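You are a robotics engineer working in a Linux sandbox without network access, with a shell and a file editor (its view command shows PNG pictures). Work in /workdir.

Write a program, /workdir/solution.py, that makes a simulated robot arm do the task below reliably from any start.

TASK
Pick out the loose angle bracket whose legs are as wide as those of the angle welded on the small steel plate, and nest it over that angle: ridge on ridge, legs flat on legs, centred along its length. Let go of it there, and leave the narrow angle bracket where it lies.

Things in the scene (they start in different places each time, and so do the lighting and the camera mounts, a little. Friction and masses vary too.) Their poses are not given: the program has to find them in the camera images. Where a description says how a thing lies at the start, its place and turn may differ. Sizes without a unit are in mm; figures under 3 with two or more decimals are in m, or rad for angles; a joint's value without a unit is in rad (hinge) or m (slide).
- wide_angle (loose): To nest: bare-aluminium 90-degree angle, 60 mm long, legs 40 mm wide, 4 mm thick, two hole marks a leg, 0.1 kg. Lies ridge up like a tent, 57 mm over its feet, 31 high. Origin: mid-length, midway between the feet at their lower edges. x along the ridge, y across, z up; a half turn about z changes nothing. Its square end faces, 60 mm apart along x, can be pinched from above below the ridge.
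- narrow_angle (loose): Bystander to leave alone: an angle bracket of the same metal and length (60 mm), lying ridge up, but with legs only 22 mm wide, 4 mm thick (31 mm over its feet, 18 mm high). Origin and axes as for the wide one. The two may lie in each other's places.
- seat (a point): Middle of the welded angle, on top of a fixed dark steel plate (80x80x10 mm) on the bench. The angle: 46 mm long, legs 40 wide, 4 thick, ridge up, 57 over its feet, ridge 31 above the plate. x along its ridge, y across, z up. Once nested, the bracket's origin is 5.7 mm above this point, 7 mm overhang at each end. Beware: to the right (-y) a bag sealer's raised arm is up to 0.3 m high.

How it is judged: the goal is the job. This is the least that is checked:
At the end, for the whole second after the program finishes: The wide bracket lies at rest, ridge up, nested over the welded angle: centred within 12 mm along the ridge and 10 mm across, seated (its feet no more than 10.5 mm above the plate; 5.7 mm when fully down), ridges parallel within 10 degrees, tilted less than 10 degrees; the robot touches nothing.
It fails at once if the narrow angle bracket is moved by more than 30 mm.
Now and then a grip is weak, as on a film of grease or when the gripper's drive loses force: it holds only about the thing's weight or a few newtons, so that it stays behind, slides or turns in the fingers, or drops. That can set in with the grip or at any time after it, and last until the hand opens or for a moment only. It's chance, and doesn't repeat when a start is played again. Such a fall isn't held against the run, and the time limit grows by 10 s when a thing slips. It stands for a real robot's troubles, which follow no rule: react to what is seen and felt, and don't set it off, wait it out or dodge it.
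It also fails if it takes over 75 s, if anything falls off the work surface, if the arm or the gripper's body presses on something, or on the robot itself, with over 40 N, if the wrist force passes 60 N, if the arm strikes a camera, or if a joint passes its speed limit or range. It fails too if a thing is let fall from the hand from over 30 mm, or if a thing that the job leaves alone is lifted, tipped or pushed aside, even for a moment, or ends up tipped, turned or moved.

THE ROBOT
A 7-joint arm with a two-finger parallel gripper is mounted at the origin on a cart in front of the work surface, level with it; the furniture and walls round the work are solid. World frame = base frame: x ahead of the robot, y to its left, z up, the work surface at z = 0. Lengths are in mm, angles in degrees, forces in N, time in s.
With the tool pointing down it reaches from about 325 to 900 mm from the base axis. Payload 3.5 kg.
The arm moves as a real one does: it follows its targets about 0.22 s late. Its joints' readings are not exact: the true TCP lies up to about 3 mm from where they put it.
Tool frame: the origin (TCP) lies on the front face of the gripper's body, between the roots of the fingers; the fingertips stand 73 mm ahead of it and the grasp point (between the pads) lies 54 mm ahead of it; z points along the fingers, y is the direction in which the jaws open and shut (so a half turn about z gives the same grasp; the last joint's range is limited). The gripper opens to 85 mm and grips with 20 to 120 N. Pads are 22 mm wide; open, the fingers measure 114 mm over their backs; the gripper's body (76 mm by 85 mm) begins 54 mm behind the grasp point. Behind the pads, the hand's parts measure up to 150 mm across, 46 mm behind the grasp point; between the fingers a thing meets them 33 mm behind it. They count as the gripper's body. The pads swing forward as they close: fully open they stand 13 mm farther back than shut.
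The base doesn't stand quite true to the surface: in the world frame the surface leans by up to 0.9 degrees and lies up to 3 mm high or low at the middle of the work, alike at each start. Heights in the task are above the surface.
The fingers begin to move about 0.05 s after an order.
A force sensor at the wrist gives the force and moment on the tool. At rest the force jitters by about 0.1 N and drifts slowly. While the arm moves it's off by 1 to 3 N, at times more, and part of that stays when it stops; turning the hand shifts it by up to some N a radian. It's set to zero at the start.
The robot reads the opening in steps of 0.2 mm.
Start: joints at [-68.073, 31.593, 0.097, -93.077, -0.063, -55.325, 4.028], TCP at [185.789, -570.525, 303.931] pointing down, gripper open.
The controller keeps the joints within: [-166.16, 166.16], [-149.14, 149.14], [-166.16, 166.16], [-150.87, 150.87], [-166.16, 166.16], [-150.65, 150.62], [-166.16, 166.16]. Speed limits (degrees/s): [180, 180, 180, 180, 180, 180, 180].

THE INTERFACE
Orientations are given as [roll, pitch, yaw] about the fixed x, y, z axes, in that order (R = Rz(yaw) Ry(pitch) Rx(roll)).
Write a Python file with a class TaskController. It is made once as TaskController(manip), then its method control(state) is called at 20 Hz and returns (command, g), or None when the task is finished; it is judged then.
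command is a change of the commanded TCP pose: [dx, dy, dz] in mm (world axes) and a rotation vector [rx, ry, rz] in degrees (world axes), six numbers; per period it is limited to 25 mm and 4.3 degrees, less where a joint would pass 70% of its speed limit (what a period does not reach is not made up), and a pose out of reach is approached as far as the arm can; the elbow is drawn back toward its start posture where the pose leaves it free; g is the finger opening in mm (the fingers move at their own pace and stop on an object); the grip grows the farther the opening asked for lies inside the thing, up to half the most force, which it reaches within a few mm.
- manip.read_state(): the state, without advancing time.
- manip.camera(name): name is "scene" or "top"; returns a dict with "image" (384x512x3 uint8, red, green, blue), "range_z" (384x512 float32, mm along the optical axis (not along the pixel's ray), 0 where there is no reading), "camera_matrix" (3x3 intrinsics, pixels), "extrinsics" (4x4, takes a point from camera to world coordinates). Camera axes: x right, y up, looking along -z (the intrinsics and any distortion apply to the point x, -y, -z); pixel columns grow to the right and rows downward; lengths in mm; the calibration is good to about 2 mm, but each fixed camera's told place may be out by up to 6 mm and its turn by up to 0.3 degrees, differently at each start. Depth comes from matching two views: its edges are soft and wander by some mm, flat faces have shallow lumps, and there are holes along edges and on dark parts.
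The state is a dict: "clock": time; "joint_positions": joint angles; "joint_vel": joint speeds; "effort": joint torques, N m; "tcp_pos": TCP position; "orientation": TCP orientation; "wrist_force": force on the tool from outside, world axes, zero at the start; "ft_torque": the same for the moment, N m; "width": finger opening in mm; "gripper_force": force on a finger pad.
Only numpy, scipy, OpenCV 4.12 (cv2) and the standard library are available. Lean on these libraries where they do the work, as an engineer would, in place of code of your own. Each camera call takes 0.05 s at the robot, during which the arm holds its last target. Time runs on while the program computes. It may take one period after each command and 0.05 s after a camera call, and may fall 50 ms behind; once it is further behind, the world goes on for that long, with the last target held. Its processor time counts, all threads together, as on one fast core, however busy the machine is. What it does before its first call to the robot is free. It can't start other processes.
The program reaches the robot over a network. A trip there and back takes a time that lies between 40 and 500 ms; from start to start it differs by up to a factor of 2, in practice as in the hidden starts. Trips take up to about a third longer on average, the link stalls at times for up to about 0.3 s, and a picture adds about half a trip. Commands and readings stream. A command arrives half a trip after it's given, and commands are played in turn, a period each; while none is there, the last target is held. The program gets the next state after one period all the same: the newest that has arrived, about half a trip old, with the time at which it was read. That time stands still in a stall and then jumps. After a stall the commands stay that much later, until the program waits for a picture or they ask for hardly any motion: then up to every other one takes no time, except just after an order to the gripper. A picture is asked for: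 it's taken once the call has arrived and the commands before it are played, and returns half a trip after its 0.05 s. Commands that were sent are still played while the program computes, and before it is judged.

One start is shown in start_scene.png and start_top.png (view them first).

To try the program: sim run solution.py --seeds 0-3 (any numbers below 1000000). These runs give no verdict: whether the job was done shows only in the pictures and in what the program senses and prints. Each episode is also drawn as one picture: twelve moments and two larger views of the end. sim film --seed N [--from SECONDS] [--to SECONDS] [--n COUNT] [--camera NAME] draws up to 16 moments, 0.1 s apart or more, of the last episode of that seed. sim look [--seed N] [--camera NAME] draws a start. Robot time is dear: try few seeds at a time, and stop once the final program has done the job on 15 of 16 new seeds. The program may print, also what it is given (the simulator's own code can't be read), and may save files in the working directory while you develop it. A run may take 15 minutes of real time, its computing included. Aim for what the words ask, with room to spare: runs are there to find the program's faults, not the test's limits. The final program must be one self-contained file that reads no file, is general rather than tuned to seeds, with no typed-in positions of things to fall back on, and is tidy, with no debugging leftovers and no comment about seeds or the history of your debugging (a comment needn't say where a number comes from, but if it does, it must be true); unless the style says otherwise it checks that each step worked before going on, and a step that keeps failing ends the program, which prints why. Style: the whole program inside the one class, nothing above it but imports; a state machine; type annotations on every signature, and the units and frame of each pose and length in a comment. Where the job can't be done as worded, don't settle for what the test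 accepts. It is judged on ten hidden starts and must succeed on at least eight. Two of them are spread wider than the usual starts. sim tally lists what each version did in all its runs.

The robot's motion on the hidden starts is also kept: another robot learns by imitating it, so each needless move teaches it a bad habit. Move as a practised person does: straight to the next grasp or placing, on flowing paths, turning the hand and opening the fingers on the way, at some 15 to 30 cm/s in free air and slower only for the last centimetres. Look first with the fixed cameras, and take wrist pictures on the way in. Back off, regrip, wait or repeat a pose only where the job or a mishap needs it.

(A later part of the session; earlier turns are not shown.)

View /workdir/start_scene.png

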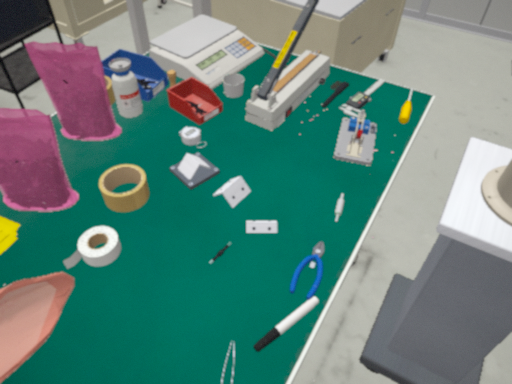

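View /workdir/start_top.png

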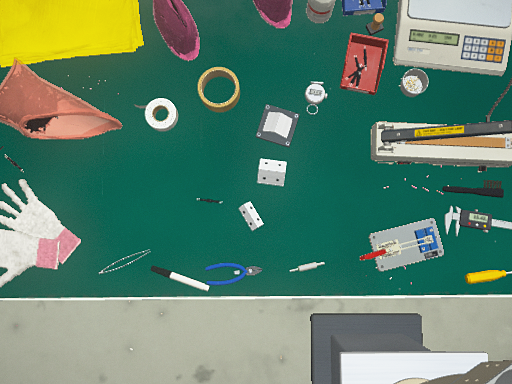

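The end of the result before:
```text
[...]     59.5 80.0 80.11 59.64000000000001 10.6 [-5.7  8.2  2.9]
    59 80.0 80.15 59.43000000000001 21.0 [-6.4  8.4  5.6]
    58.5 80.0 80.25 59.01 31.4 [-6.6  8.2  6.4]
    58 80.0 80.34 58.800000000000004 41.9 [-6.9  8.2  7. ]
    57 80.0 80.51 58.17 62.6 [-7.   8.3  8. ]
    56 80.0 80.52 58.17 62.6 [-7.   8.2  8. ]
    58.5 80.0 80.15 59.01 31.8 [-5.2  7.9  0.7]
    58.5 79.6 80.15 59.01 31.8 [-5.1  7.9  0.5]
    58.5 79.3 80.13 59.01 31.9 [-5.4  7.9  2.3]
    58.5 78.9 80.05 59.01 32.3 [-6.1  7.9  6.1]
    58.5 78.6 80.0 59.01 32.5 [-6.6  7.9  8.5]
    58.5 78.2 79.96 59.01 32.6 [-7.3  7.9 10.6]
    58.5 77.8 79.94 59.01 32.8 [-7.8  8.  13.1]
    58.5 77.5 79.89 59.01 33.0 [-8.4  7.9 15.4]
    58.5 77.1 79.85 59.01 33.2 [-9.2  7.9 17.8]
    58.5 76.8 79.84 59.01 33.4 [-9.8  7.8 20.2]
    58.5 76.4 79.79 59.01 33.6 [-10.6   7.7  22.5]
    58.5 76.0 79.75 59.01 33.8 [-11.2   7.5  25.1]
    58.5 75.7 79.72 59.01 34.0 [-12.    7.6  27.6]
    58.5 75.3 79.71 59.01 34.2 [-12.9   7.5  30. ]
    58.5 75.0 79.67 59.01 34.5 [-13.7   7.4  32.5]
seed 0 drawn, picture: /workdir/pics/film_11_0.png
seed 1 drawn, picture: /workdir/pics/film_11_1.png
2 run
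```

```bash
cd /workdir; cat > solution.py <<'E'
from collections import deque
from dataclasses import dataclass
from typing import Any, Callable, Optional, Sequence

import cv2
import numpy as np
from scipy import ndimage
from scipy.interpolate import BSpline
from scipy.optimize import approx_fprime, least_squares
from scipy.spatial.transform import Rotation


class TaskController:
    """Nests the wide angle bracket over the welded angle.

    States: survey -> approach -> grip -> carry -> aim -> lower -> release -> withdraw -> inspect.
    A mishap leads through back_off -> search to a new approach, or from lower back to aim.

    Units: mm, degrees, N, s. A pose is a 4x4 matrix that takes points to its parent frame.
    World frame: the robot's base. Bench frame: the world frame, leaned so that the work surface
    is z = 0; all poses and points are in the bench frame unless marked otherwise.
    Part frame: x along the ridge, y across, z up, origin midway between the feet.
    """

    # Parts (mm, part frame).
    LENGTH = 60.0
    LEG = 40.0
    THICKNESS = 4.0
    RIDGE = (LEG + THICKNESS) / np.sqrt(2)      # ridge above the feet
    WELDED_LENGTH = 46.0
    PLATE_SIDE = 80.0
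    PLATE_HEIGHT = 10.0
    NESTED = THICKNESS * np.sqrt(2)             # the nested bracket's origin above the seat

    # Robot.
    PERIOD = 0.05                               # s
    START_TCP = (185.789, -570.525, 303.931)    # mm, world frame: the first commanded position
    FINGERTIPS = 73.0                           # mm ahead of the TCP
    HAND_RADIUS = 85.0                          # mm about the tool axis, with a margin
    REACH = (325.0, 900.0)                      # mm from the base axis
    SWING_RADIUS = 400.0                        # mm from the base axis: passes inside the sealer
    MAX_TWIST = 140.0                           # degrees, kept well inside the last joint's range

    # Finger openings (mm).
    OPEN = 85.0
    NEARLY_SHUT = 72.0
    GRIP = 56.0
    RELEASED = 78.0

    # Heights (mm).
    GRASP_HEIGHT = 79.0                         # TCP above the held bracket's origin
    HOVER = 36.0                                # bracket above its nested place while aiming
    WITHDRAW = 75.0                             # rise of the TCP after letting go
    SEARCH_HEIGHT = 190.0                       # TCP above the bench while looking for the bracket

    # Motion.
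    CRUISE = 280.0                              # mm/s
    ACCELERATION = 600.0                        # mm/s^2
    TURN_RATE = 75.0                            # degrees/s
    TOUCH_SPEED = 9.0                           # mm/s
    TOUCH_FORCE = 4.0                           # N
    BUMP_FORCE = 15.0                           # N

    # Vision.
    FINE = 4                                    # drawn pixels per camera pixel, each way
    MAX_MISFIT = 0.9                            # mean robust residual of an accepted fit

    MAX_GRASPS = 4
    MAX_AIMS = 3                                # per grasp

    @dataclass
    class Shape:
        """Flat faces in drawing order (mm, part frame)."""
        corners: np.ndarray                     # faces x 4 x 3
        normals: np.ndarray                     # faces x 3, outward
        shades: np.ndarray                      # faces; brightness relative to bare aluminium

    @dataclass
    class View:
        """One picture, and what it would show without the part that is looked for."""
        rgb: np.ndarray
        depth: np.ndarray                       # mm along the optical axis, 0 where unknown
        intrinsics: np.ndarray                  # pixels
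        pose: np.ndarray                        # camera (x right, y down, z ahead) to bench
        points: np.ndarray                      # mm, one for each pixel, NaN where unknown
        background: np.ndarray                  # red channel
        hidden: np.ndarray                      # pixels that the hand may cover

    def __init__(self, manip: Any) -> None:
        self.manip = manip
        self.bracket_shape = self._shape(self._angle_faces(self.LENGTH))
        self.seat_shape = self._shape(self._plate_faces() + self._angle_faces(self.WELDED_LENGTH))

        self.step: Optional[Callable[[], None]] = self._survey
        self.ticks = 0                          # periods since the present state began
        self.reading: dict = {}                 # the robot's newest state, world frame
        self.forces: deque = deque(maxlen=10)   # N, world frame: the latest wrist forces
        self.path: deque = deque()              # TCP poses still to be commanded, one a period
        self.target = np.eye(4)                 # commanded TCP pose
        self.opening = self.OPEN                # mm, commanded
        self.waited = 0                         # periods since the path ran out

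        self.bench_to_world = np.eye(4)
        self.scene_pose = np.eye(4)             # scene camera to bench
        self.scene_background = np.zeros(0)     # its red channel without the wide bracket
        self.obstacles = np.zeros((0, 3))       # mm: points on tall things
        self.bracket = np.eye(4)                # pose of the wide bracket where it last lay
        self.nest = np.eye(4)                   # pose that the bracket has when nested
        self.in_hand = np.eye(4)                # pose of the held bracket, tool frame
        self.seated = np.eye(4)                 # TCP pose that nests the held bracket
        self.free_force = np.zeros(3)           # N, world frame: wrist force with no contact
        self.grasps = 0
        self.aims = 0
        self.searches = 0

    def control(self, state: dict) -> Optional[tuple[np.ndarray, float]]:
        """Runs the present state, then sends the next pose of the path as a world-frame step."""
        self.reading = state
        self.forces.append(np.array(state["wrist_force"]))
        self.ticks += 1
        self.step()
        if self.step is None:
            return None
        if not self.path:
            self.waited += 1
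            return np.zeros(6), self.opening
        self.waited = 0
        old = self.bench_to_world @ self.target
        self.target = self.path.popleft()
        new = self.bench_to_world @ self.target
        turn = Rotation.from_matrix(new[:3, :3] @ old[:3, :3].T).as_rotvec(degrees=True)
        return np.r_[new[:3, 3] - old[:3, 3], turn], self.opening

    # ---------------------------------------------------------------- states

    def _survey(self) -> None:
        """Finds the seat and the wide bracket in both fixed cameras and averages the two."""
        shots = [self.manip.camera("top"), self.manip.camera("scene")]
        top, scene = self._levelled_views(shots)
        shapes = (self.seat_shape, self.bracket_shape)
        from_top = [self._find(top, self.seat_shape, self.PLATE_HEIGHT),
                    self._find(top, self.bracket_shape, 0.0)]
        from_scene = [None if pose is None else self._confirm(scene, shape, pose)
                      for shape, pose in zip(shapes, from_top)]
        if any(pose is None for pose in from_scene):
            if self.ticks >= 3:
                self._stop("the cameras don't both show the seat and the wide bracket")
            return

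        # Each camera is off by its own shift. Moving both halfway makes their pictures agree.
        half = np.mean([t[:3, 3] - s[:3, 3] for t, s in zip(from_top, from_scene)], axis=0) / 2
        self.scene_pose = self._moved(scene.pose, half)
        seat = self._moved(from_scene[0], half)
        seat[:3, :3] = self._pose(yaw=(self._yaw(from_top[0]) + self._yaw_near(
            self._yaw(from_scene[0]), self._yaw(from_top[0]))) / 2)[:3, :3]
        self.nest = self._moved(seat, (0, 0, self.NESTED))
        self.bracket = self._moved(from_top[1], -half)

        self.scene_background = scene.rgb[..., 0].copy()
        outline = self._outline(scene, self.bracket_shape, from_scene[1], margin=3)
        self.scene_background[outline] = scene.background[outline]
        points = top.points[::3, ::3].reshape(-1, 3)
        self.obstacles = points[(points[:, 2] > 60) & (points[:, 0] > self.REACH[0] - 50)]

        start = self._pose(self.START_TCP, self.reading["orientation"][2], roll=180)
        self.target = np.linalg.inv(self.bench_to_world) @ start
        self._start_approach()

    def _approach(self) -> None:
        """Flies to the grasp."""
        if self._bumped():
            self._start_back_off("the hand met something on its way to the bracket")
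        elif not self.path:
            self._enter(self._grip)

    def _grip(self) -> None:
        """Closes on the end faces once the arm has arrived, and checks what the fingers hold."""
        if self.ticks > 3:
            least = self.GRIP if self._arrived(3.0) else self.NEARLY_SHUT
            self.opening = min(self.opening, max(least, self.opening - 3.0))
        holding = abs(self.reading["width"] - self.LENGTH) < 3 and self.reading["gripper_force"] > 20
        if holding and self.opening == self.GRIP:
            self._start_carry()
        elif self._bumped(2 * self.BUMP_FORCE):
            self._start_back_off("a finger came down on something")
        elif self.ticks > 60:
            self._start_back_off("the fingers got no firm hold of the bracket")

    def _carry(self) -> None:
        """Takes the bracket to just above the seat and lets the arm catch up."""
        if self._lost():
            self._start_back_off("the bracket slipped out of the fingers")
        elif not self.path and self.waited >= 8:
            self._enter(self._aim)

    def _aim(self) -> None:
        """Measures the held bracket against the seat, in one camera, and plans the way down."""
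        view = self._scene_view()
        if self._lost():
            self._start_back_off("the bracket slipped out of the fingers")
            return
        if not self._arrived(1.5):
            if self.ticks > 3:
                self._start_back_off("the arm didn't get to the seat")
            return
        self.aims += 1
        tcp = self._tcp()
        held, doubt = self._measure_held(view, tcp @ self.in_hand)
        self.in_hand = np.linalg.inv(tcp) @ held
        self.seated = self._facing(self.nest, held) @ np.linalg.inv(self.in_hand)
        self.free_force = np.array(self.reading["wrist_force"])
        above = self.seated[:3, 3] + (0, 0, 0.7 * (tcp[2, 3] - self.seated[2, 3]))
        self._move(self._moved(self.seated, (0, 0, -doubt)),
                   [above, (above + self.seated[:3, 3]) / 2], turning=(0.0, 0.5),
                   slow=[(np.inf, 70.0), (2 * doubt + 1, self.TOUCH_SPEED)])
        self._enter(self._lower)

    def _lower(self) -> None:
        """Sets the bracket down until the wrist feels the seat."""
        push = self.reading["wrist_force"] - self.free_force
        gap = self._tcp()[2, 3] - self.seated[2, 3]
        if self._lost():
            self._start_back_off("the bracket slipped out of the fingers")
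        elif push[2] > self.TOUCH_FORCE:
            self.path.clear()
            if gap < 4.0 or (self.aims > 1 and gap < 10.0):
                self._start_release()
            elif self.aims < self.MAX_AIMS:
                print(f"The bracket touched {gap:.0f} mm too high: aiming again.")
                self._move(self._moved(self.seated, (0, 0, self.HOVER + gap / 2)))
                self._enter(self._carry)
            else:
                self._stop("the bracket keeps meeting something above its seat")
        elif not self.path and self.waited >= 4 and self._arrived(0.7):
            # No contact yet: feel a little lower. A weak grip gives way with hardly any force.
            if gap > -4.0:
                self._move(self._moved(self.target, (0, 0, -3.0)), slow=[(np.inf, self.TOUCH_SPEED)])
            else:
                self._start_release()
        elif self.waited > 30:
            self._start_release()

    def _release(self) -> None:
        """Waits for the fingers to part, then rises."""
        if self.reading["width"] > self.LENGTH + 6:
            self._move(self._moved(self.target, (0, 0, self.WITHDRAW)))
            self._enter(self._withdraw)
        elif self.ticks > 60:
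            self._stop("the fingers don't open")

    def _withdraw(self) -> None:
        """Clears the scene camera's view of the seat."""
        if not self.path and self.waited >= 2:
            self._enter(self._inspect)

    def _inspect(self) -> None:
        """Checks that the bracket lies nested."""
        found = self._find_again(self._scene_view())
        if found is None:
            self._start_back_off("the bracket isn't seen on the seat")
        else:
            self._finish_or_fetch(found)

    def _back_off(self) -> None:
        """Rises to where the scene camera sees under the hand."""
        if not self.path and self.waited >= 4:
            self._enter(self._search)

    def _search(self) -> None:
        """Looks for the bracket after a mishap."""
        found = self._find_again(self._scene_view())
        self.searches += 1
        if found is not None:
            self._finish_or_fetch(found)
        elif self.searches < 3:
            self._move(self._moved(self.target, (0, 0, 70)))
            self._enter(self._back_off)
        else:
            self._stop("the wide bracket is not seen lying ridge up anywhere")

    # ---------------------------------------------------------------- transitions

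    def _enter(self, step: Optional[Callable[[], None]]) -> None:
        self.step = step
        self.ticks = 0

    def _stop(self, reason: str) -> None:
        print(f"Giving up: {reason}.")
        self._enter(None)

    def _start_approach(self) -> None:
        self.grasps += 1
        self.aims = 0
        self.searches = 0
        if self.grasps > self.MAX_GRASPS:
            self._stop(f"the bracket is not nested after {self.MAX_GRASPS} grasps")
            return
        grasp = self._choose_grasp()
        here, there, up = self.target[:3, 3], grasp[:3, 3], -grasp[:3, 2]
        way = there[:2] - here[:2]
        share = -here[:2] @ way / max(way @ way, 1.0)
        swing = []
        if 0.2 < share < 0.8:
            nearest = here[:2] + share * way
            swing = [np.r_[nearest * self.SWING_RADIUS / np.linalg.norm(nearest), here[2]]] * 2
        for rise in (120, 170, 220, 270):
            rise = min(rise, 0.6 * np.linalg.norm(there - here))
            self._move(grasp, swing + [there + up * rise * k for k in (1.0, 0.5, 0.25)],
                       turning=(0.0, 0.88), slow=[(15.0, 60.0)])
            if self._path_is_clear():
                break
        self.opening = self.OPEN
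        self._enter(self._approach)

    def _start_carry(self) -> None:
        # The pads centre the bracket along its ridge and square it to the jaws.
        tcp = self._tcp()
        self.in_hand = np.linalg.inv(self._grasp_in_part())
        self.in_hand[2, 3] += tcp[2, 3] - self.target[2, 3]
        nest = self._facing(self.nest, tcp @ self.in_hand)
        hover = self._moved(nest @ np.linalg.inv(self.in_hand), (0, 0, self.HOVER))
        here, there = self.target[:3, 3], hover[:3, 3]
        top = max(there[2] + 15, here[2] + 40)
        self._move(hover, [here + (0, 0, 25), np.r_[here[:2], top], np.r_[there[:2], top]],
                   turning=(0.12, 0.97))
        self._enter(self._carry)

    def _start_release(self) -> None:
        self.opening = self.RELEASED
        self._enter(self._release)

    def _start_back_off(self, reason: str) -> None:
        """Goes up over the place where the mishap was felt, opening the fingers."""
        print(f"Looking again: {reason}.")
        here, felt = self.target[:3, 3], self._tcp()[:3, 3]
        height = max(self.SEARCH_HEIGHT, here[2])
        lookout = self._pose((felt[0], felt[1], height), self._yaw(self.target), roll=180)
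        self._move(lookout, [np.r_[here[:2], (here[2] + height) / 2]], turning=(0.3, 1.0))
        self.opening = self.OPEN
        self._enter(self._back_off)

    def _finish_or_fetch(self, bracket: np.ndarray) -> None:
        error = np.linalg.inv(self._facing(self.nest, bracket)) @ bracket
        along, across, high = error[:3, 3]
        skew, tilt = self._yaw(error), self._tilt(error)
        where = (f"{along:.1f} mm along, {across:.1f} mm across, {high:.1f} mm high, "
                 f"turned {skew:.1f} and tilted {tilt:.1f} degrees")
        if abs(along) < 7 and abs(across) < 4 and high < 4 and abs(skew) < 6 and tilt < 7:
            print(f"Nested: {where}.")
            self._enter(None)
        elif tilt > 40:
            self._stop(f"the bracket lies too aslant to be pinched from above ({where})")
        else:
            print(f"Fetching the bracket, which is off its seat by {where}.")
            self.bracket = bracket
            self._start_approach()

    # ---------------------------------------------------------------- senses

    def _tcp(self) -> np.ndarray:
        """The measured TCP pose."""
        roll, pitch, yaw = self.reading["orientation"]
        in_world = self._pose(self.reading["tcp_pos"], yaw, pitch, roll)
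        return np.linalg.inv(self.bench_to_world) @ in_world

    def _arrived(self, tolerance: float) -> bool:
        """Whether the TCP is within the tolerance (mm) of its target."""
        return bool(np.linalg.norm(self._tcp()[:3, 3] - self.target[:3, 3]) < tolerance)

    def _bumped(self, force: float = BUMP_FORCE) -> bool:
        """Whether the wrist force has just changed by this much (N); its offset drifts."""
        return bool(np.linalg.norm(self.forces[-1] - self.forces[0]) > force)

    def _lost(self) -> bool:
        """Whether the fingers have closed to where no bracket can be between them."""
        return self.reading["width"] < self.GRIP + 1 and self.reading["gripper_force"] < 10

    # ---------------------------------------------------------------- motion

    def _grasp_in_part(self) -> np.ndarray:
        """TCP pose in the bracket's frame: from above, the jaws along the ridge."""
        return self._pose((0, 0, self.GRASP_HEIGHT), yaw=90, roll=180)

    def _choose_grasp(self) -> np.ndarray:
        """Of the two equal grasps, the one with less turning that keeps the last joint in range."""
        def cost(bracket: np.ndarray) -> float:
            grasp = bracket @ self._grasp_in_part()
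            place = self._facing(self.nest, bracket) @ self._grasp_in_part()
            excess = max(abs(self._twist(grasp)), abs(self._twist(place)), self.MAX_TWIST)
            return (100 * excess + abs(self._turn(self.target, grasp))
                    + abs(self._twist(grasp) - self._twist(self.target)))
        return min((self.bracket, self.bracket @ self._pose(yaw=180)), key=cost) @ self._grasp_in_part()

    def _twist(self, tcp: np.ndarray) -> float:
        """About the last joint's angle (degrees) for a downward TCP pose."""
        return self._wrap(np.degrees(np.arctan2(tcp[1, 3], tcp[0, 3])) - self._yaw(tcp))

    def _turn(self, start: np.ndarray, end: np.ndarray) -> float:
        """Change of yaw (degrees) between two TCP poses, the way round that the last joint allows."""
        swing = self._wrap(self._yaw(end) + self._twist(end) - self._yaw(start) - self._twist(start))
        return swing - (self._twist(end) - self._twist(start))

    def _move(self, goal: np.ndarray, corners: Sequence[np.ndarray] = (),
              turning: tuple[float, float] = (0.0, 1.0),
              slow: Sequence[tuple[float, float]] = ()) -> None:
        """Replaces the path by a smooth one from the present target to the goal TCP pose.

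        corners: points (mm) that the path rounds. turning: the shares of its length between which
        the hand turns. slow: pairs of a distance from the goal (mm) and the speed within it (mm/s).
        """
        polygon = np.array([self.target[:3, 3], *corners, goal[:3, 3]])
        degree = min(3, len(polygon) - 1)
        knots = np.r_[np.zeros(degree), np.linspace(0, 1, len(polygon) - degree + 1), np.ones(degree)]
        points = BSpline(knots, polygon, degree)(np.linspace(0, 1, 400))
        steps = np.maximum(np.linalg.norm(np.diff(points, axis=0), axis=1), 1e-6)
        run = np.r_[0, np.cumsum(steps)]

        turn = self._turn(self.target, goal)
        turned = Rotation.from_euler("z", turn, degrees=True) * Rotation.from_matrix(self.target[:3, :3])
        lean = (turned.inv() * Rotation.from_matrix(goal[:3, :3])).as_rotvec(degrees=True)
        share = np.clip((run / run[-1] - turning[0]) / (turning[1] - turning[0]), 0, 1)
        share = share * share * (3 - 2 * share)

        bend = np.linalg.norm(np.gradient(np.gradient(points, run, axis=0), run, axis=0), axis=1)
        twirl = np.gradient(share, run) * np.hypot(turn, np.linalg.norm(lean))
        speed = np.minimum(np.sqrt(1.5 * self.ACCELERATION / (bend + 1e-9)), self.CRUISE)
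        speed = np.minimum(speed, self.TURN_RATE / (np.abs(twirl) + 1e-9))
        for distance, limit in slow:
            speed = np.where(run[-1] - run <= distance, np.minimum(speed, limit), speed)
        speed[[0, -1]] = 0
        ramp = 2 * self.ACCELERATION * run
        squared = np.minimum.accumulate(speed ** 2 - ramp) + ramp
        squared = np.minimum.accumulate((squared + ramp)[::-1])[::-1] - ramp
        speed = np.sqrt(np.maximum(squared, 1e-6))
        times = np.r_[0, np.cumsum(2 * steps / (speed[1:] + speed[:-1]))]

        ticks = np.linspace(0, times[-1], int(times[-1] / self.PERIOD) + 2)[1:]
        share = np.interp(ticks, times, share)[:, None]
        poses = np.tile(np.eye(4), (len(ticks), 1, 1))
        poses[:, :3, 3] = np.stack([np.interp(ticks, times, axis) for axis in points.T], axis=1)
        poses[:, :3, :3] = (Rotation.from_rotvec(share * (0, 0, turn), degrees=True)
                            * Rotation.from_matrix(self.target[:3, :3])
                            * Rotation.from_rotvec(share * lean, degrees=True)).as_matrix()
        self.path = deque(poses)

    def _path_is_clear(self) -> bool:
        """Whether the fingertips pass 25 mm above all tall things until the final descent."""
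        tcps = np.array(self.path)[::2, :3, 3]
        tcps = tcps[np.linalg.norm(tcps[:, :2] - tcps[-1, :2], axis=1) > 30]
        apart = tcps[:, None] - self.obstacles[None]
        beneath = np.hypot(apart[..., 0], apart[..., 1]) < self.HAND_RADIUS
        return not np.any(beneath & (apart[..., 2] < self.FINGERTIPS + 25))

    # ---------------------------------------------------------------- vision

    def _view(self, shot: dict, pose: np.ndarray, background: Optional[np.ndarray] = None) -> View:
        """A picture from a camera at this pose. The background is the bare mat unless given."""
        rgb = shot["image"].astype(np.float32)
        depth = shot["range_z"].astype(float)
        intrinsics = np.array(shot["camera_matrix"])
        rays = self._rays(intrinsics, np.s_[0:depth.shape[0], 0:depth.shape[1]])
        points = rays * np.where(depth > 0, depth, np.nan)[..., None] @ pose[:3, :3].T + pose[:3, 3]
        mat = self._is_mat(rgb)
        if background is None:
            weight = cv2.erode(mat.astype(np.float32), np.ones((5, 5)))
            background = cv2.blur(rgb[..., 0] * weight, (61, 61)) / (cv2.blur(weight, (61, 61)) + 1e-6)
            hidden = np.zeros_like(mat)
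        else:
            hand = ~mat & (rgb.max(axis=2) < 85) & (np.abs(rgb[..., 0] - background) > 10)
            hand = cv2.morphologyEx(hand.astype(np.uint8), cv2.MORPH_OPEN, np.ones((2, 2)))
            hand = cv2.morphologyEx(hand, cv2.MORPH_CLOSE, np.ones((7, 7)))
            hidden = cv2.dilate(hand, np.ones((5, 5))) > 0
        return self.View(rgb, depth, intrinsics, pose, points, background, hidden)

    def _levelled_views(self, shots: Sequence[dict]) -> list[View]:
        """Views in the bench frame, each camera set true to the mat it sees; fixes that frame."""
        poses = [np.array(shot["extrinsics"]) @ np.diag([1.0, -1.0, -1.0, 1.0]) for shot in shots]
        eye, axis = poses[0][:3, 3], poses[0][:3, 2]
        middle = (eye - axis * eye[2] / axis[2])[:2]    # mm, world: under the first camera's centre

        def bench_frame(plane: np.ndarray) -> np.ndarray:
            """Bench to world, for the surface's x and y slopes and its height (mm) at the middle."""
            leaned = self._pose((*middle, plane[2]), 0, -np.degrees(plane[0]), np.degrees(plane[1]))
            return leaned @ self._pose((*-middle, 0))

        planes, views = [], []
        for shot, pose in zip(shots, poses):
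            view = self._view(shot, pose)
            points = view.points[self._is_mat(view.rgb)][::5] - (*middle, 0)
            points = points[(np.hypot(points[:, 0], points[:, 1]) < 300) & (np.abs(points[:, 2]) < 30)]
            terms = np.c_[points[:, :2], np.ones(len(points))]
            close = np.ones(len(points), bool)
            for _ in range(3):
                plane = np.linalg.lstsq(terms[close], points[close, 2], rcond=None)[0]
                close = np.abs(terms @ plane - points[:, 2]) < 8
            to_bench = np.linalg.inv(bench_frame(plane))
            view.pose = to_bench @ pose
            view.points = view.points @ to_bench[:3, :3].T + to_bench[:3, 3]
            planes.append(plane)
            views.append(view)
        # The surface's height is known better than the cameras' own, so theirs counts for little.
        self.bench_to_world = bench_frame(np.mean(planes, axis=0) * (1, 1, 0.25))
        return views

    def _scene_view(self) -> View:
        """A new picture from the scene camera; also renews the robot's state."""
        shot = self.manip.camera("scene")
        self.reading = self.manip.read_state()
        return self._view(shot, self.scene_pose, self.scene_background)

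    def _ridges(self, view: View, lowest: float, highest: float) -> list[np.ndarray]:
        """Centres and peak heights (mm) of small bright grey humps that peak within these heights."""
        known = np.isfinite(view.points[..., 2]).astype(float)
        height = (cv2.GaussianBlur(np.nan_to_num(view.points[..., 2]), (0, 0), 1.3)
                  / (cv2.GaussianBlur(known, (0, 0), 1.3) + 1e-6))
        red, brightest = view.rgb[..., 0], view.rgb.max(axis=2)
        metal = (red > view.background + 40) & (view.rgb.min(axis=2) > 0.65 * brightest)
        labels, _ = ndimage.label(metal & (height > lowest - 5) & (known > 0) & ~view.hidden)
        humps = []
        for number, box in enumerate(ndimage.find_objects(labels), start=1):
            inside = labels[box] == number
            if inside.sum() < 40:
                continue
            points = view.points[box][inside]
            centre, peak = points[:, :2].mean(axis=0), np.percentile(height[box][inside], 98)
            radius = np.percentile(np.linalg.norm(points[:, :2] - centre, axis=1), 95)
            reachable = self.REACH[0] < np.linalg.norm(centre) < self.REACH[1]
            if reachable and lowest < peak < highest and radius < self.LENGTH:
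                humps.append(np.r_[centre, peak])
        return humps

    def _best_guesses(self, view: View, shape: Shape, place: Sequence[float]) -> list[np.ndarray]:
        """The two likeliest upright poses, well apart in yaw, for a part at about this place (mm)."""
        poses = [self._pose(place, yaw) for yaw in range(0, 180, 15)]
        residuals = self._comparison(view, shape, poses[0], coarse=True)
        costs = np.array([self._misfit(residuals(pose)) for pose in poses])
        best = int(np.argmin(costs))
        return [poses[best], poses[min((np.arange(4, 9) + best) % 12, key=lambda i: costs[i])]]

    def _find(self, view: View, shape: Shape, base: float) -> Optional[np.ndarray]:
        """Pose of a part that stands ridge up with its origin this high (mm), if it is seen."""
        peak = base + self.RIDGE
        fits = [self._fit(view, shape, guess, "xyw", fine=False)
                for hump in self._ridges(view, peak - 13, peak + 3)
                for guess in self._best_guesses(view, shape, (*hump[:2], base))]
        if not fits:
            return None
        return self._confirm(view, shape, min(fits, key=lambda fit: fit[1])[0])

    def _confirm(self, view: View, shape: Shape, guess: np.ndarray) -> Optional[np.ndarray]:
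        """The refined pose of an upright part near the guess, if it is seen there."""
        pose, misfit = self._fit(view, shape, guess, "xyw")
        return pose if misfit < self.MAX_MISFIT else None

    def _find_again(self, view: View) -> Optional[np.ndarray]:
        """Pose of the bracket after the hand has let go or lost it: nested, flat or leaning."""
        shape = self.bracket_shape
        nested, misfit = self._fit(view, shape, self.nest, "xyzwpr")
        if misfit < self.MAX_MISFIT and self._stands_out(view, nested):
            return nested
        fits = []
        for hump in self._ridges(view, self.RIDGE - 13, 80):
            base = max(0.0, hump[2] - self.RIDGE + 2)
            for guess in self._best_guesses(view, shape, (*hump[:2], base)):
                fits.append(self._fit(view, shape, guess, "xyzwpr"))
        fits = [fit for fit in fits if fit[1] < self.MAX_MISFIT and self._stands_out(view, fit[0])]
        if not fits:
            return None
        pose = min(fits, key=lambda fit: fit[1])[0]
        if pose[2, 3] < 4 and self._tilt(pose) < 6:
            pose = self._fit(view, shape, self._pose((*pose[:2, 3], 0), self._yaw(pose)), "xyw")[0]
        return pose

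    def _stands_out(self, view: View, bracket: np.ndarray) -> bool:
        """Whether the picture has brightened where a bracket at this pose hides something dark."""
        telling = (self._outline(view, self.bracket_shape, bracket, margin=0) & ~view.hidden
                   & (view.background < 140))
        brightened = view.rgb[..., 0][telling] > view.background[telling] + 25
        return len(brightened) > 20 and brightened.mean() > 0.6

    def _measure_held(self, view: View, expected: np.ndarray) -> tuple[np.ndarray, float]:
        """Pose of the held bracket, and how far (mm) its height may be out.

        The pads fix its yaw and pitch. Its height and roll are known better from the grasp than
        from the picture, unless it has slid or turned in the fingers.
        """
        shape = self.bracket_shape
        firm, firm_misfit = self._fit(view, shape, expected, "xy")
        starts = [firm] if firm_misfit < self.MAX_MISFIT else [
            expected @ self._pose((0, 0, -8), roll=roll) for roll in (-25, 0, 25)]
        loose, misfit = min((self._fit(view, shape, start, "xyzr") for start in starts),
                            key=lambda fit: fit[1])
        if min(misfit, firm_misfit) > self.MAX_MISFIT:
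            print("The held bracket isn't seen well: feeling the way down.")
            return expected, 10.0
        slip = np.linalg.inv(firm) @ loose
        if misfit < firm_misfit and (abs(slip[2, 3]) > 3.5 or self._tilt(slip) > 6):
            print(f"The bracket has slid {-slip[2, 3]:.0f} mm and turned {self._tilt(slip):.0f} "
                  "degrees in the fingers.")
            return loose, 3.5
        return firm, 1.5

    def _fit(self, view: View, shape: Shape, pose: np.ndarray, free: str,
             fine: bool = True) -> tuple[np.ndarray, float]:
        """Moves a drawing of the part until it matches the picture; gives its pose and misfit.

        free names what may change, in the part frame: x, y, z, yaw (w), pitch (p), roll (r).
        """
        axes = np.eye(6)[["xyzwpr".index(name) for name in free]]

        def changed(start: np.ndarray, amounts: np.ndarray) -> np.ndarray:
            change = amounts @ axes
            return start @ self._pose(change[:3], *change[3:])

        for coarse in (True, False, False) if fine else (True,):
            compare = self._comparison(view, shape, pose, coarse)

            def residuals(amounts: np.ndarray) -> np.ndarray:
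                return compare(changed(pose, amounts))

            def slopes(amounts: np.ndarray) -> np.ndarray:
                step = np.full(len(amounts), 2.0 if coarse else 0.8)
                return (approx_fprime(amounts, residuals, step)
                        + approx_fprime(amounts, residuals, -step)) / 2

            result = least_squares(residuals, np.zeros(len(axes)), slopes, loss="soft_l1",
                                   x_scale=5.0, max_nfev=6 if coarse else 3, ftol=3e-3)
            pose = changed(pose, result.x)
        return pose, self._misfit(self._comparison(view, shape, pose, coarse=False)(pose))

    def _comparison(self, view: View, shape: Shape, near: np.ndarray,
                    coarse: bool) -> Callable[[np.ndarray], np.ndarray]:
        """A function of the part's pose: the differences of its drawing from the picture.

        They are in brightness, on the part and round it, and in depth, on its faces. A coarse
        comparison is blurred and takes in more pixels, so that it works from farther off.
        """
        box = self._window(view, near)
        red, background, usable = view.rgb[box][..., 0], view.background[box], ~view.hidden[box]
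        shades = np.zeros(len(shape.shades))
        face = self._draw(view, box, shape, near, shades)[2]
        covered = (face >= 0).astype(np.uint8)
        if (usable & (covered > 0)).sum() < 30:
            return lambda pose: np.full(8, 1e3)
        shades = shape.shades * max(np.percentile(red[usable & (covered > 0)], 75), 120)
        if not coarse:
            for number in np.unique(face[face >= 0]):
                on_face = ndimage.binary_erosion(face == number) & usable
                if on_face.sum() >= 6:
                    shades[number] = max(np.median(red[on_face]), 0.55 * shades[number])
        around = (cv2.dilate(covered, np.ones((15, 15) if coarse else (7, 7))) > 0) & usable
        inner = cv2.erode(covered * usable, np.ones((5, 5))).astype(bool) & (view.depth[box] > 0)
        rays = self._rays(view.intrinsics, box)[inner]
        to_camera = np.linalg.inv(view.pose)

        def residuals(pose: np.ndarray) -> np.ndarray:
            shade, cover, faces = self._draw(view, box, shape, pose, shades)
            drawn = cv2.GaussianBlur(shade + (1 - cover) * background, (0, 0), 0.6)
            brightness = (drawn - red) * usable
            if coarse:
                brightness = cv2.GaussianBlur(brightness, (0, 0), 2.0)
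            part = to_camera @ pose
            normals = shape.normals @ part[:3, :3].T
            offsets = np.sum(normals * (shape.corners[:, 0] @ part[:3, :3].T + part[:3, 3]), axis=1)
            hit = np.where(faces[inner] >= 0, faces[inner], face[inner])
            depth = offsets[hit] / np.minimum(np.sum(normals[hit] * rays, axis=1), -1e-3)
            return np.r_[brightness[around] / 20, np.clip(depth - view.depth[box][inner], -25, 25) / 4]

        return residuals

    def _draw(self, view: View, box: tuple[slice, slice], shape: Shape, pose: np.ndarray,
              shades: np.ndarray) -> tuple[np.ndarray, np.ndarray, np.ndarray]:
        """For each pixel of the box: the part's brightness, its cover (0 to 1) and face (or -1)."""
        part = np.linalg.inv(view.pose) @ pose
        corners = shape.corners @ part[:3, :3].T + part[:3, 3]
        facing = np.sum(shape.normals @ part[:3, :3].T * corners[:, 0], axis=1) < 0
        pixels = (corners / corners[..., 2:] @ view.intrinsics.T)[..., :2] - (box[1].start, box[0].start)
        sixteenths = np.round(((pixels + 0.5) * self.FINE - 0.5) * 16).astype(np.int32)
        rows, columns = box[0].stop - box[0].start, box[1].stop - box[1].start
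        canvas = np.zeros((rows * self.FINE, columns * self.FINE, 3), np.uint8)
        for number in np.flatnonzero(facing):
            colour = (float(shades[number]), 255, int(number) + 1)
            cv2.fillConvexPoly(canvas, sixteenths[number], colour, shift=4)
        small = cv2.resize(canvas, (columns, rows), interpolation=cv2.INTER_AREA).astype(np.float32)
        centres = canvas[self.FINE // 2::self.FINE, self.FINE // 2::self.FINE, 2]
        return small[..., 0], small[..., 1] / 255, centres.astype(int) - 1

    def _outline(self, view: View, shape: Shape, pose: np.ndarray, margin: int) -> np.ndarray:
        """Mask of the pixels that the part covers, widened by the margin (pixels)."""
        box = self._window(view, pose)
        mask = np.zeros(view.depth.shape, np.uint8)
        mask[box] = self._draw(view, box, shape, pose, shape.shades)[2] >= 0
        return cv2.dilate(mask, np.ones((2 * margin + 1, 2 * margin + 1))) > 0

    def _window(self, view: View, pose: np.ndarray) -> tuple[slice, slice]:
        """The rows and columns of the picture round a part at this pose."""
        centre = (np.linalg.inv(view.pose) @ pose @ (0, 0, self.RIDGE / 4, 1))[:3]
        column, row, _ = view.intrinsics @ centre / centre[2]
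        half = int(0.85 * self.PLATE_SIDE * view.intrinsics[0, 0] / centre[2])
        return tuple(slice(max(middle - half, 0), min(middle + half, size))
                     for size, at in zip(view.depth.shape, (row, column))
                     for middle in [int(np.clip(at, 0, size))])

    @staticmethod
    def _rays(intrinsics: np.ndarray, box: tuple[slice, slice]) -> np.ndarray:
        """Each pixel's ray in the camera frame, scaled to unit depth."""
        rows, columns = np.mgrid[box]
        return np.stack([columns, rows, np.ones_like(rows)], axis=-1) @ np.linalg.inv(intrinsics).T

    @staticmethod
    def _is_mat(rgb: np.ndarray) -> np.ndarray:
        return (rgb[..., 0] < 0.62 * rgb[..., 1]) & (rgb[..., 2] < 1.1 * rgb[..., 1])

    @staticmethod
    def _misfit(residuals: np.ndarray) -> float:
        return float(np.mean(2 * (np.sqrt(1 + residuals ** 2) - 1)))

    # ---------------------------------------------------------------- geometry

    def _angle_faces(self, length: float) -> list[tuple]:
        """Corners (mm, part frame), normal and shade of each face of an angle, inner ones first."""
        half, foot, edge = length / 2, self.LEG / np.sqrt(2), self.THICKNESS / np.sqrt(2)
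        inner, rest = [], []
        for side in (-1, 1):
            apex, outer = (0, self.RIDGE), (side * foot, edge)
            sole, crotch = (side * (foot - edge), 0), (0, self.RIDGE - self.NESTED)
            for a, b, normal, faces in ((sole, crotch, (0, -side, -1), inner),
                                        (outer, sole, (0, side, -1), rest),
                                        (apex, outer, (0, side, 1), rest)):
                faces.append(([(-half, *a), (half, *a), (half, *b), (-half, *b)], normal, 1.0))
            for end in (-1, 1):
                rest.append(([(end * half, *p) for p in (apex, outer, sole, crotch)], (end, 0, 0), 0.9))
        return inner + rest

    def _plate_faces(self) -> list[tuple]:
        """Corners (mm, the seat's part frame), normal and shade of the plate's sides and top."""
        rim = np.array([(1, 1, 0), (-1, 1, 0), (-1, -1, 0), (1, -1, 0)]) * self.PLATE_SIDE / 2
        down = (0, 0, -self.PLATE_HEIGHT)
        sides = [([a, b, b + down, a + down], a + b, 0.4) for a, b in zip(rim, np.roll(rim, 1, axis=0))]
        return sides + [(rim, (0, 0, 1), 0.5)]

    def _shape(self, faces: Sequence[tuple]) -> Shape:
        corners, normals, shades = (np.array(column, float) for column in zip(*faces))
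        return self.Shape(corners, normals / np.linalg.norm(normals, axis=1, keepdims=True), shades)

    def _facing(self, part: np.ndarray, other: np.ndarray) -> np.ndarray:
        """The part's pose, or its half turn about z if that points more like the other pose."""
        return part if part[:3, 0] @ other[:3, 0] >= 0 else part @ self._pose(yaw=180)

    @staticmethod
    def _pose(position: Sequence[float] = (0, 0, 0), yaw: float = 0.0, pitch: float = 0.0,
              roll: float = 0.0) -> np.ndarray:
        """Pose from a position (mm) and angles (degrees): Rz(yaw) Ry(pitch) Rx(roll)."""
        pose = np.eye(4)
        pose[:3, :3] = Rotation.from_euler("xyz", (roll, pitch, yaw), degrees=True).as_matrix()
        pose[:3, 3] = position
        return pose

    @staticmethod
    def _moved(pose: np.ndarray, shift: Sequence[float]) -> np.ndarray:
        """The pose shifted (mm) in its parent frame."""
        moved = pose.copy()
        moved[:3, 3] += shift
        return moved

    @staticmethod
    def _yaw(pose: np.ndarray) -> float:
        return float(np.degrees(np.arctan2(pose[1, 0], pose[0, 0])))

    @staticmethod
    def _tilt(pose: np.ndarray) -> float:
        """Angle (degrees) between the pose's z axis and its parent's."""
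        return float(np.degrees(np.arccos(np.clip(pose[2, 2], -1, 1))))

    @staticmethod
    def _wrap(angle: float) -> float:
        return (angle + 180) % 360 - 180

    @staticmethod
    def _yaw_near(yaw: float, other: float) -> float:
        return other + (yaw - other + 90) % 180 - 90
E
cat > off.py <<'E'
import pickle,glob,time,sys,numpy as np,cv2
np.set_printoptions(suppress=True,precision=2,linewidth=150)
from solution import TaskController as T
from scipy.spatial.transform import Rotation as R
def ps(p): return np.r_[p[:3,3],R.from_matrix(p[:3,:3]).as_euler('ZYX',degrees=True)]
class M:
    def camera(s,n): return s.shots[n]
    def read_state(s): return s.st
class D(T):
    def _fit(s,view,shape,pose,free,fine=True):
        t=time.process_time();r=super()._fit(view,shape,pose,free,fine)
        print('   fit',len(shape.shades),free,fine,ps(pose),'->',ps(r[0]),round(r[1],2),'%.3fs'%(time.process_time()-t));return r
st0=dict(wrist_force=np.zeros(3),orientation=[180,0,-72])
if __name__=='__main__':
  cv2.setNumThreads(1)
  for f in sorted(glob.glob('data/[pe]*.pkl')):
    d=pickle.load(open(f,'rb'));m=M();c=D(m);print(f)
    m.shots={'top':d['top0'],'scene':d['scene0']} if 'top0' in d else {'top':d['pics']['0top'],'scene':d['pics']['0scene']}
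    t=time.process_time();c.control(st0);print(time.process_time()-t,ps(c.bracket),ps(c.nest),len(c.path))
    if 'pics' in d:
        p=d['pics'];c.reading=p['3st'];z=c._tcp()[2,3]
        for k in '345':
            m.shots['scene']=p[k+'scene'];m.st=p[k+'st'];v=c._scene_view()
            e=c._tcp()@np.linalg.inv(c._pose((0,0,z),90,roll=180));print(k);h=c._measure_held(v,e);print(ps(h[0])-ps(e),h[1])
        m.shots['scene']=p['6scene'];r=c._find_again(c._scene_view());print(r if r is None else ps(r))
E
OMP_NUM_THREADS=1 python3 off.py
```

```text
data/e_555.pkl
   fit 15 xyw False [686.55 239.99  10.    15.     0.     0.  ] -> [687.01 241.37  10.    15.45   0.     0.  ] 2.96 0.021s
   fit 15 xyw False [686.55 239.99  10.    90.     0.     0.  ] -> [688.15 244.56  10.    85.4    0.     0.  ] 3.03 0.025s
   fit 15 xyw False [635.49 556.39  10.   135.     0.     0.  ] -> [647.67 544.3   10.   134.97   0.     0.  ] 4.69 0.023s
   fit 15 xyw False [635.49 556.39  10.    15.     0.     0.  ] -> [648.15 543.69  10.    10.53   0.     0.  ] 4.84 0.024s
   fit 15 xyw False [429.36 220.11  10.   150.     0.     0.  ] -> [428.16 219.64  10.   146.61   0.     0.  ] 0.61 0.020s
   fit 15 xyw False [429.36 220.11  10.    60.     0.     0.  ] -> [428.37 219.58  10.    56.2    0.     0.  ] 1.18 0.021s
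   fit 15 xyw True [428.16 219.64  10.   146.61   0.     0.  ] -> [428.16 219.64  10.   146.61   0.     0.  ] 0.61 0.027s
   fit 10 xyw False [762.42 -31.09   0.    15.     0.     0.  ] -> [759.14 -26.09   0.    14.82   0.     0.  ] 3.95 0.024s
   fit 10 xyw False [762.42 -31.09   0.   135.     0.     0.  ] -> [756.75 -22.21   0.   145.45   0.     0.  ] 4.16 0.024s
   fit 10 xyw False [734.5    0.87   0.   135.     0.     0.  ] -> [750.66 -18.79   0.   136.36   0.     0.  ] 3.4 0.023s
   fit 10 xyw False [734.5    0.87   0.    75.     0.     0.  ] -> [754.47 -19.13   0.    89.21   0.     0.  ] 3.17 0.022s
   fit 10 xyw False [687.4  243.16   0.     0.     0.     0.  ] -> [684.03 241.37   0.    -2.25   0.     0.  ] 3.96 0.017s
   fit 10 xyw False [687.4  243.16   0.   105.     0.     0.  ] -> [686.86 248.81   0.   112.07   0.     0.  ] 4.24 0.018s
   fit 10 xyw False [645.82 542.84   0.    30.     0.     0.  ] -> [648.38 543.77   0.    29.04   0.     0.  ] 5.94 0.013s
   fit 10 xyw False [645.82 542.84   0.   105.     0.     0.  ] -> [649.58 542.87   0.   103.06   0.     0.  ] 6.05 0.016s
   fit 10 xyw False [554.53 390.38   0.   135.     0.     0.  ] -> [555.94 394.18   0.   139.51   0.     0.  ] 0.76 0.016s
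   fit 10 xyw False [554.53 390.38   0.    45.     0.     0.  ] -> [556.1  392.91   0.    46.94   0.     0.  ] 2.07 0.016s
   fit 10 xyw False [399.07 -47.56   0.   165.     0.     0.  ] -> [ 405.09  -34.8     0.   -175.28    0.      0.  ] 5.09 0.022s
   fit 10 xyw False [399.07 -47.56   0.    75.     0.     0.  ] -> [401.15 -28.36   0.    63.54   0.     0.  ] 5.36 0.023s
   fit 10 xyw True [555.94 394.18   0.   139.51   0.     0.  ] -> [555.79 393.99   0.   139.17   0.     0.  ] 0.76 0.027s
   fit 15 xyw True [428.16 219.64  10.   146.61   0.     0.  ] -> [419.97 217.68  10.   146.98   0.     0.  ] 0.33 0.042s
   fit 10 xyw True [555.79 393.99   0.   139.17   0.     0.  ] -> [547.44 392.42   0.   139.86   0.     0.  ] 0.36 0.047s
0.672043589 [551.66 393.11   0.   139.17   0.     0.  ] [424.11 218.57  15.66 146.79   0.     0.  ] 94
3
   fit 10 xy True [556.06 393.36   0.01 -40.71   0.02  -0.67] -> [556.01 390.17   0.03 -40.71   0.02  -0.67] 1.01 0.030s
   fit 10 xyzr True [556.   393.29  -7.99 -40.71   0.02 -25.67] -> [554.56 391.47   2.75 -40.71   0.02  -1.95] 0.95 0.049s
   fit 10 xyzr True [556.   393.29  -7.99 -40.71   0.02  -0.67] -> [555.07 390.98   2.25 -40.71   0.02  -3.09] 0.97 0.048s
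   fit 10 xyzr True [556.   393.29  -7.99 -40.71   0.02  24.33] -> [554.99 391.12   2.15 -40.71   0.02  -1.89] 0.95 0.049s
The held bracket isn't seen well: feeling the way down.
[0. 0. 0. 0. 0. 0.] 10.0
4
   fit 10 xy True [ 428.12  220.23   57.21 -123.52   -0.73   -0.13] -> [ 425.97  219.09   57.24 -123.52   -0.73   -0.13] 0.67 0.034s
   fit 10 xyzr True [ 425.97  219.09   57.24 -123.52   -0.73   -0.13] -> [ 426.58  217.48   56.07 -123.52   -0.73    3.85] 0.62 0.044s
[-2.14 -1.14  0.03  0.    0.    0.  ] 1.5
5
   fit 10 xy True [ 427.61  220.04   38.16 -123.52   -0.75   -0.16] -> [ 425.04  218.87   38.2  -123.52   -0.75   -0.16] 0.46 0.029s
   fit 10 xyzr True [ 425.04  218.87   38.2  -123.52   -0.75   -0.16] -> [ 425.12  217.98   36.87 -123.52   -0.75    1.12] 0.42 0.034s
[-2.56 -1.17  0.04  0.    0.    0.  ] 1.5
   fit 10 xyzwpr True [424.11 218.57  15.66 146.79   0.     0.  ] -> [419.53 222.35  10.75 139.32 -14.87  -0.84] 0.4 0.057s
   fit 10 xyzwpr True [478.6  288.91   0.    60.     0.     0.  ] -> [481.   281.94   0.41  48.78   3.33  -3.83] 0.54 0.056s
   fit 10 xyzwpr True [478.6  288.91   0.   135.     0.     0.  ] -> [474.9  284.34  -2.39 129.89   8.14   9.19] 2.91 0.050s
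   fit 10 xyw True [481.   281.94   0.    48.78   0.     0.  ] -> [481.54 283.57   0.    52.33   0.     0.  ] 0.66 0.025s
[481.54 283.57   0.    52.33   0.     0.  ]
data/e_589.pkl
   fit 15 xyw False [710.26 514.97  10.    15.     0.     0.  ] -> [714.96 516.39  10.    17.81   0.     0.  ] 4.51 0.024s
   fit 15 xyw False [710.26 514.97  10.    75.     0.     0.  ] -> [716.06 516.43  10.    74.11   0.     0.  ] 4.59 0.024s
   fit 15 xyw False [454.1  271.18  10.    30.     0.     0.  ] -> [454.51 274.25  10.    30.55   0.     0.  ] 0.74 0.021s
   fit 15 xyw False [454.1  271.18  10.   120.     0.     0.  ] -> [454.48 274.5   10.   120.41   0.     0.  ] 1.22 0.016s
   fit 15 xyw True [454.51 274.25  10.    30.55   0.     0.  ] -> [454.36 275.14  10.    31.13   0.     0.  ] 0.7 0.042s
   fit 10 xyw False [763.09 -19.88   0.   165.     0.     0.  ] -> [766.19 -17.75   0.   171.29   0.     0.  ] 4.99 0.017s
   fit 10 xyw False [763.09 -19.88   0.    45.     0.     0.  ] -> [755.05 -17.78   0.    23.64   0.     0.  ] 3.95 0.023s
   fit 10 xyw False [727.74   6.61   0.   135.     0.     0.  ] -> [744.49 -10.04   0.   137.11   0.     0.  ] 3.43 0.024s
   fit 10 xyw False [727.74   6.61   0.    75.     0.     0.  ] -> [748.45 -12.49   0.    64.9    0.     0.  ] 3.35 0.023s
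   fit 10 xyw False [710.65 513.91   0.    15.     0.     0.  ] -> [715.73 516.24   0.    15.6    0.     0.  ] 5.86 0.017s
   fit 10 xyw False [710.65 513.91   0.    75.     0.     0.  ] -> [716.16 516.63   0.    71.94   0.     0.  ] 5.98 0.020s
   fit 10 xyw False [703.95 224.44   0.    75.     0.     0.  ] -> [705.11 219.69   0.    77.61   0.     0.  ] 4.04 0.020s
   fit 10 xyw False [703.95 224.44   0.     0.     0.     0.  ] -> [702.27 221.62   0.     4.16   0.     0.  ] 4.3 0.018s
   fit 10 xyw False [585.47 329.45   0.    15.     0.     0.  ] -> [589.38 328.58   0.    12.62   0.     0.  ] 1.0 0.019s
   fit 10 xyw False [585.47 329.45   0.   105.     0.     0.  ] -> [590.68 329.33   0.   104.03   0.     0.  ] 2.24 0.015s
   fit 10 xyw False [444.13 375.53   0.     0.     0.     0.  ] -> [442.26 374.79   0.    -1.27   0.     0.  ] 4.06 0.011s
   fit 10 xyw False [444.13 375.53   0.    75.     0.     0.  ] -> [443.26 369.28   0.    59.06   0.     0.  ] 4.23 0.018s
   fit 10 xyw False [381.09 -42.13   0.    30.     0.     0.  ] -> [385.3  -30.43   0.    22.85   0.     0.  ] 4.99 0.018s
   fit 10 xyw False [381.09 -42.13   0.    90.     0.     0.  ] -> [379.3  -23.99   0.   103.32   0.     0.  ] 4.62 0.022s
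   fit 10 xyw True [589.38 328.58   0.    12.62   0.     0.  ] -> [589.35 329.11   0.    13.25   0.     0.  ] 0.97 0.026s
   fit 15 xyw True [454.36 275.14  10.    31.13   0.     0.  ] -> [462.2  267.86  10.    30.66   0.     0.  ] 0.41 0.038s
0.6180631180000002 [0. 0. 0. 0. 0. 0.] [0. 0. 0. 0. 0. 0.] 0
Traceback (most recent call last):
  File "/workdir/off.py", line 23, in <module>
    m.shots['scene']=p[k+'scene'];m.st=p[k+'st'];v=c._scene_view()
                                                   ~~~~~~~~~~~~~^^
  File "/workdir/solution.py", line 509, in _scene_view
    return self._view(shot, self.scene_pose, self.scene_background)
           ~~~~~~~~~~^^^^^^^^^^^^^^^^^^^^^^^^^^^^^^^^^^^^^^^^^^^^^^
  File "/workdir/solution.py", line 469, in _view
    hand = ~mat & (rgb.max(axis=2) < 85) & (np.abs(rgb[..., 0] - background) > 10)
                                                   ~~~~~~~~~~~~^~~~~~~~~~~~
ValueError: operands could not be broadcast together with shapes (384,512) (0,)
```

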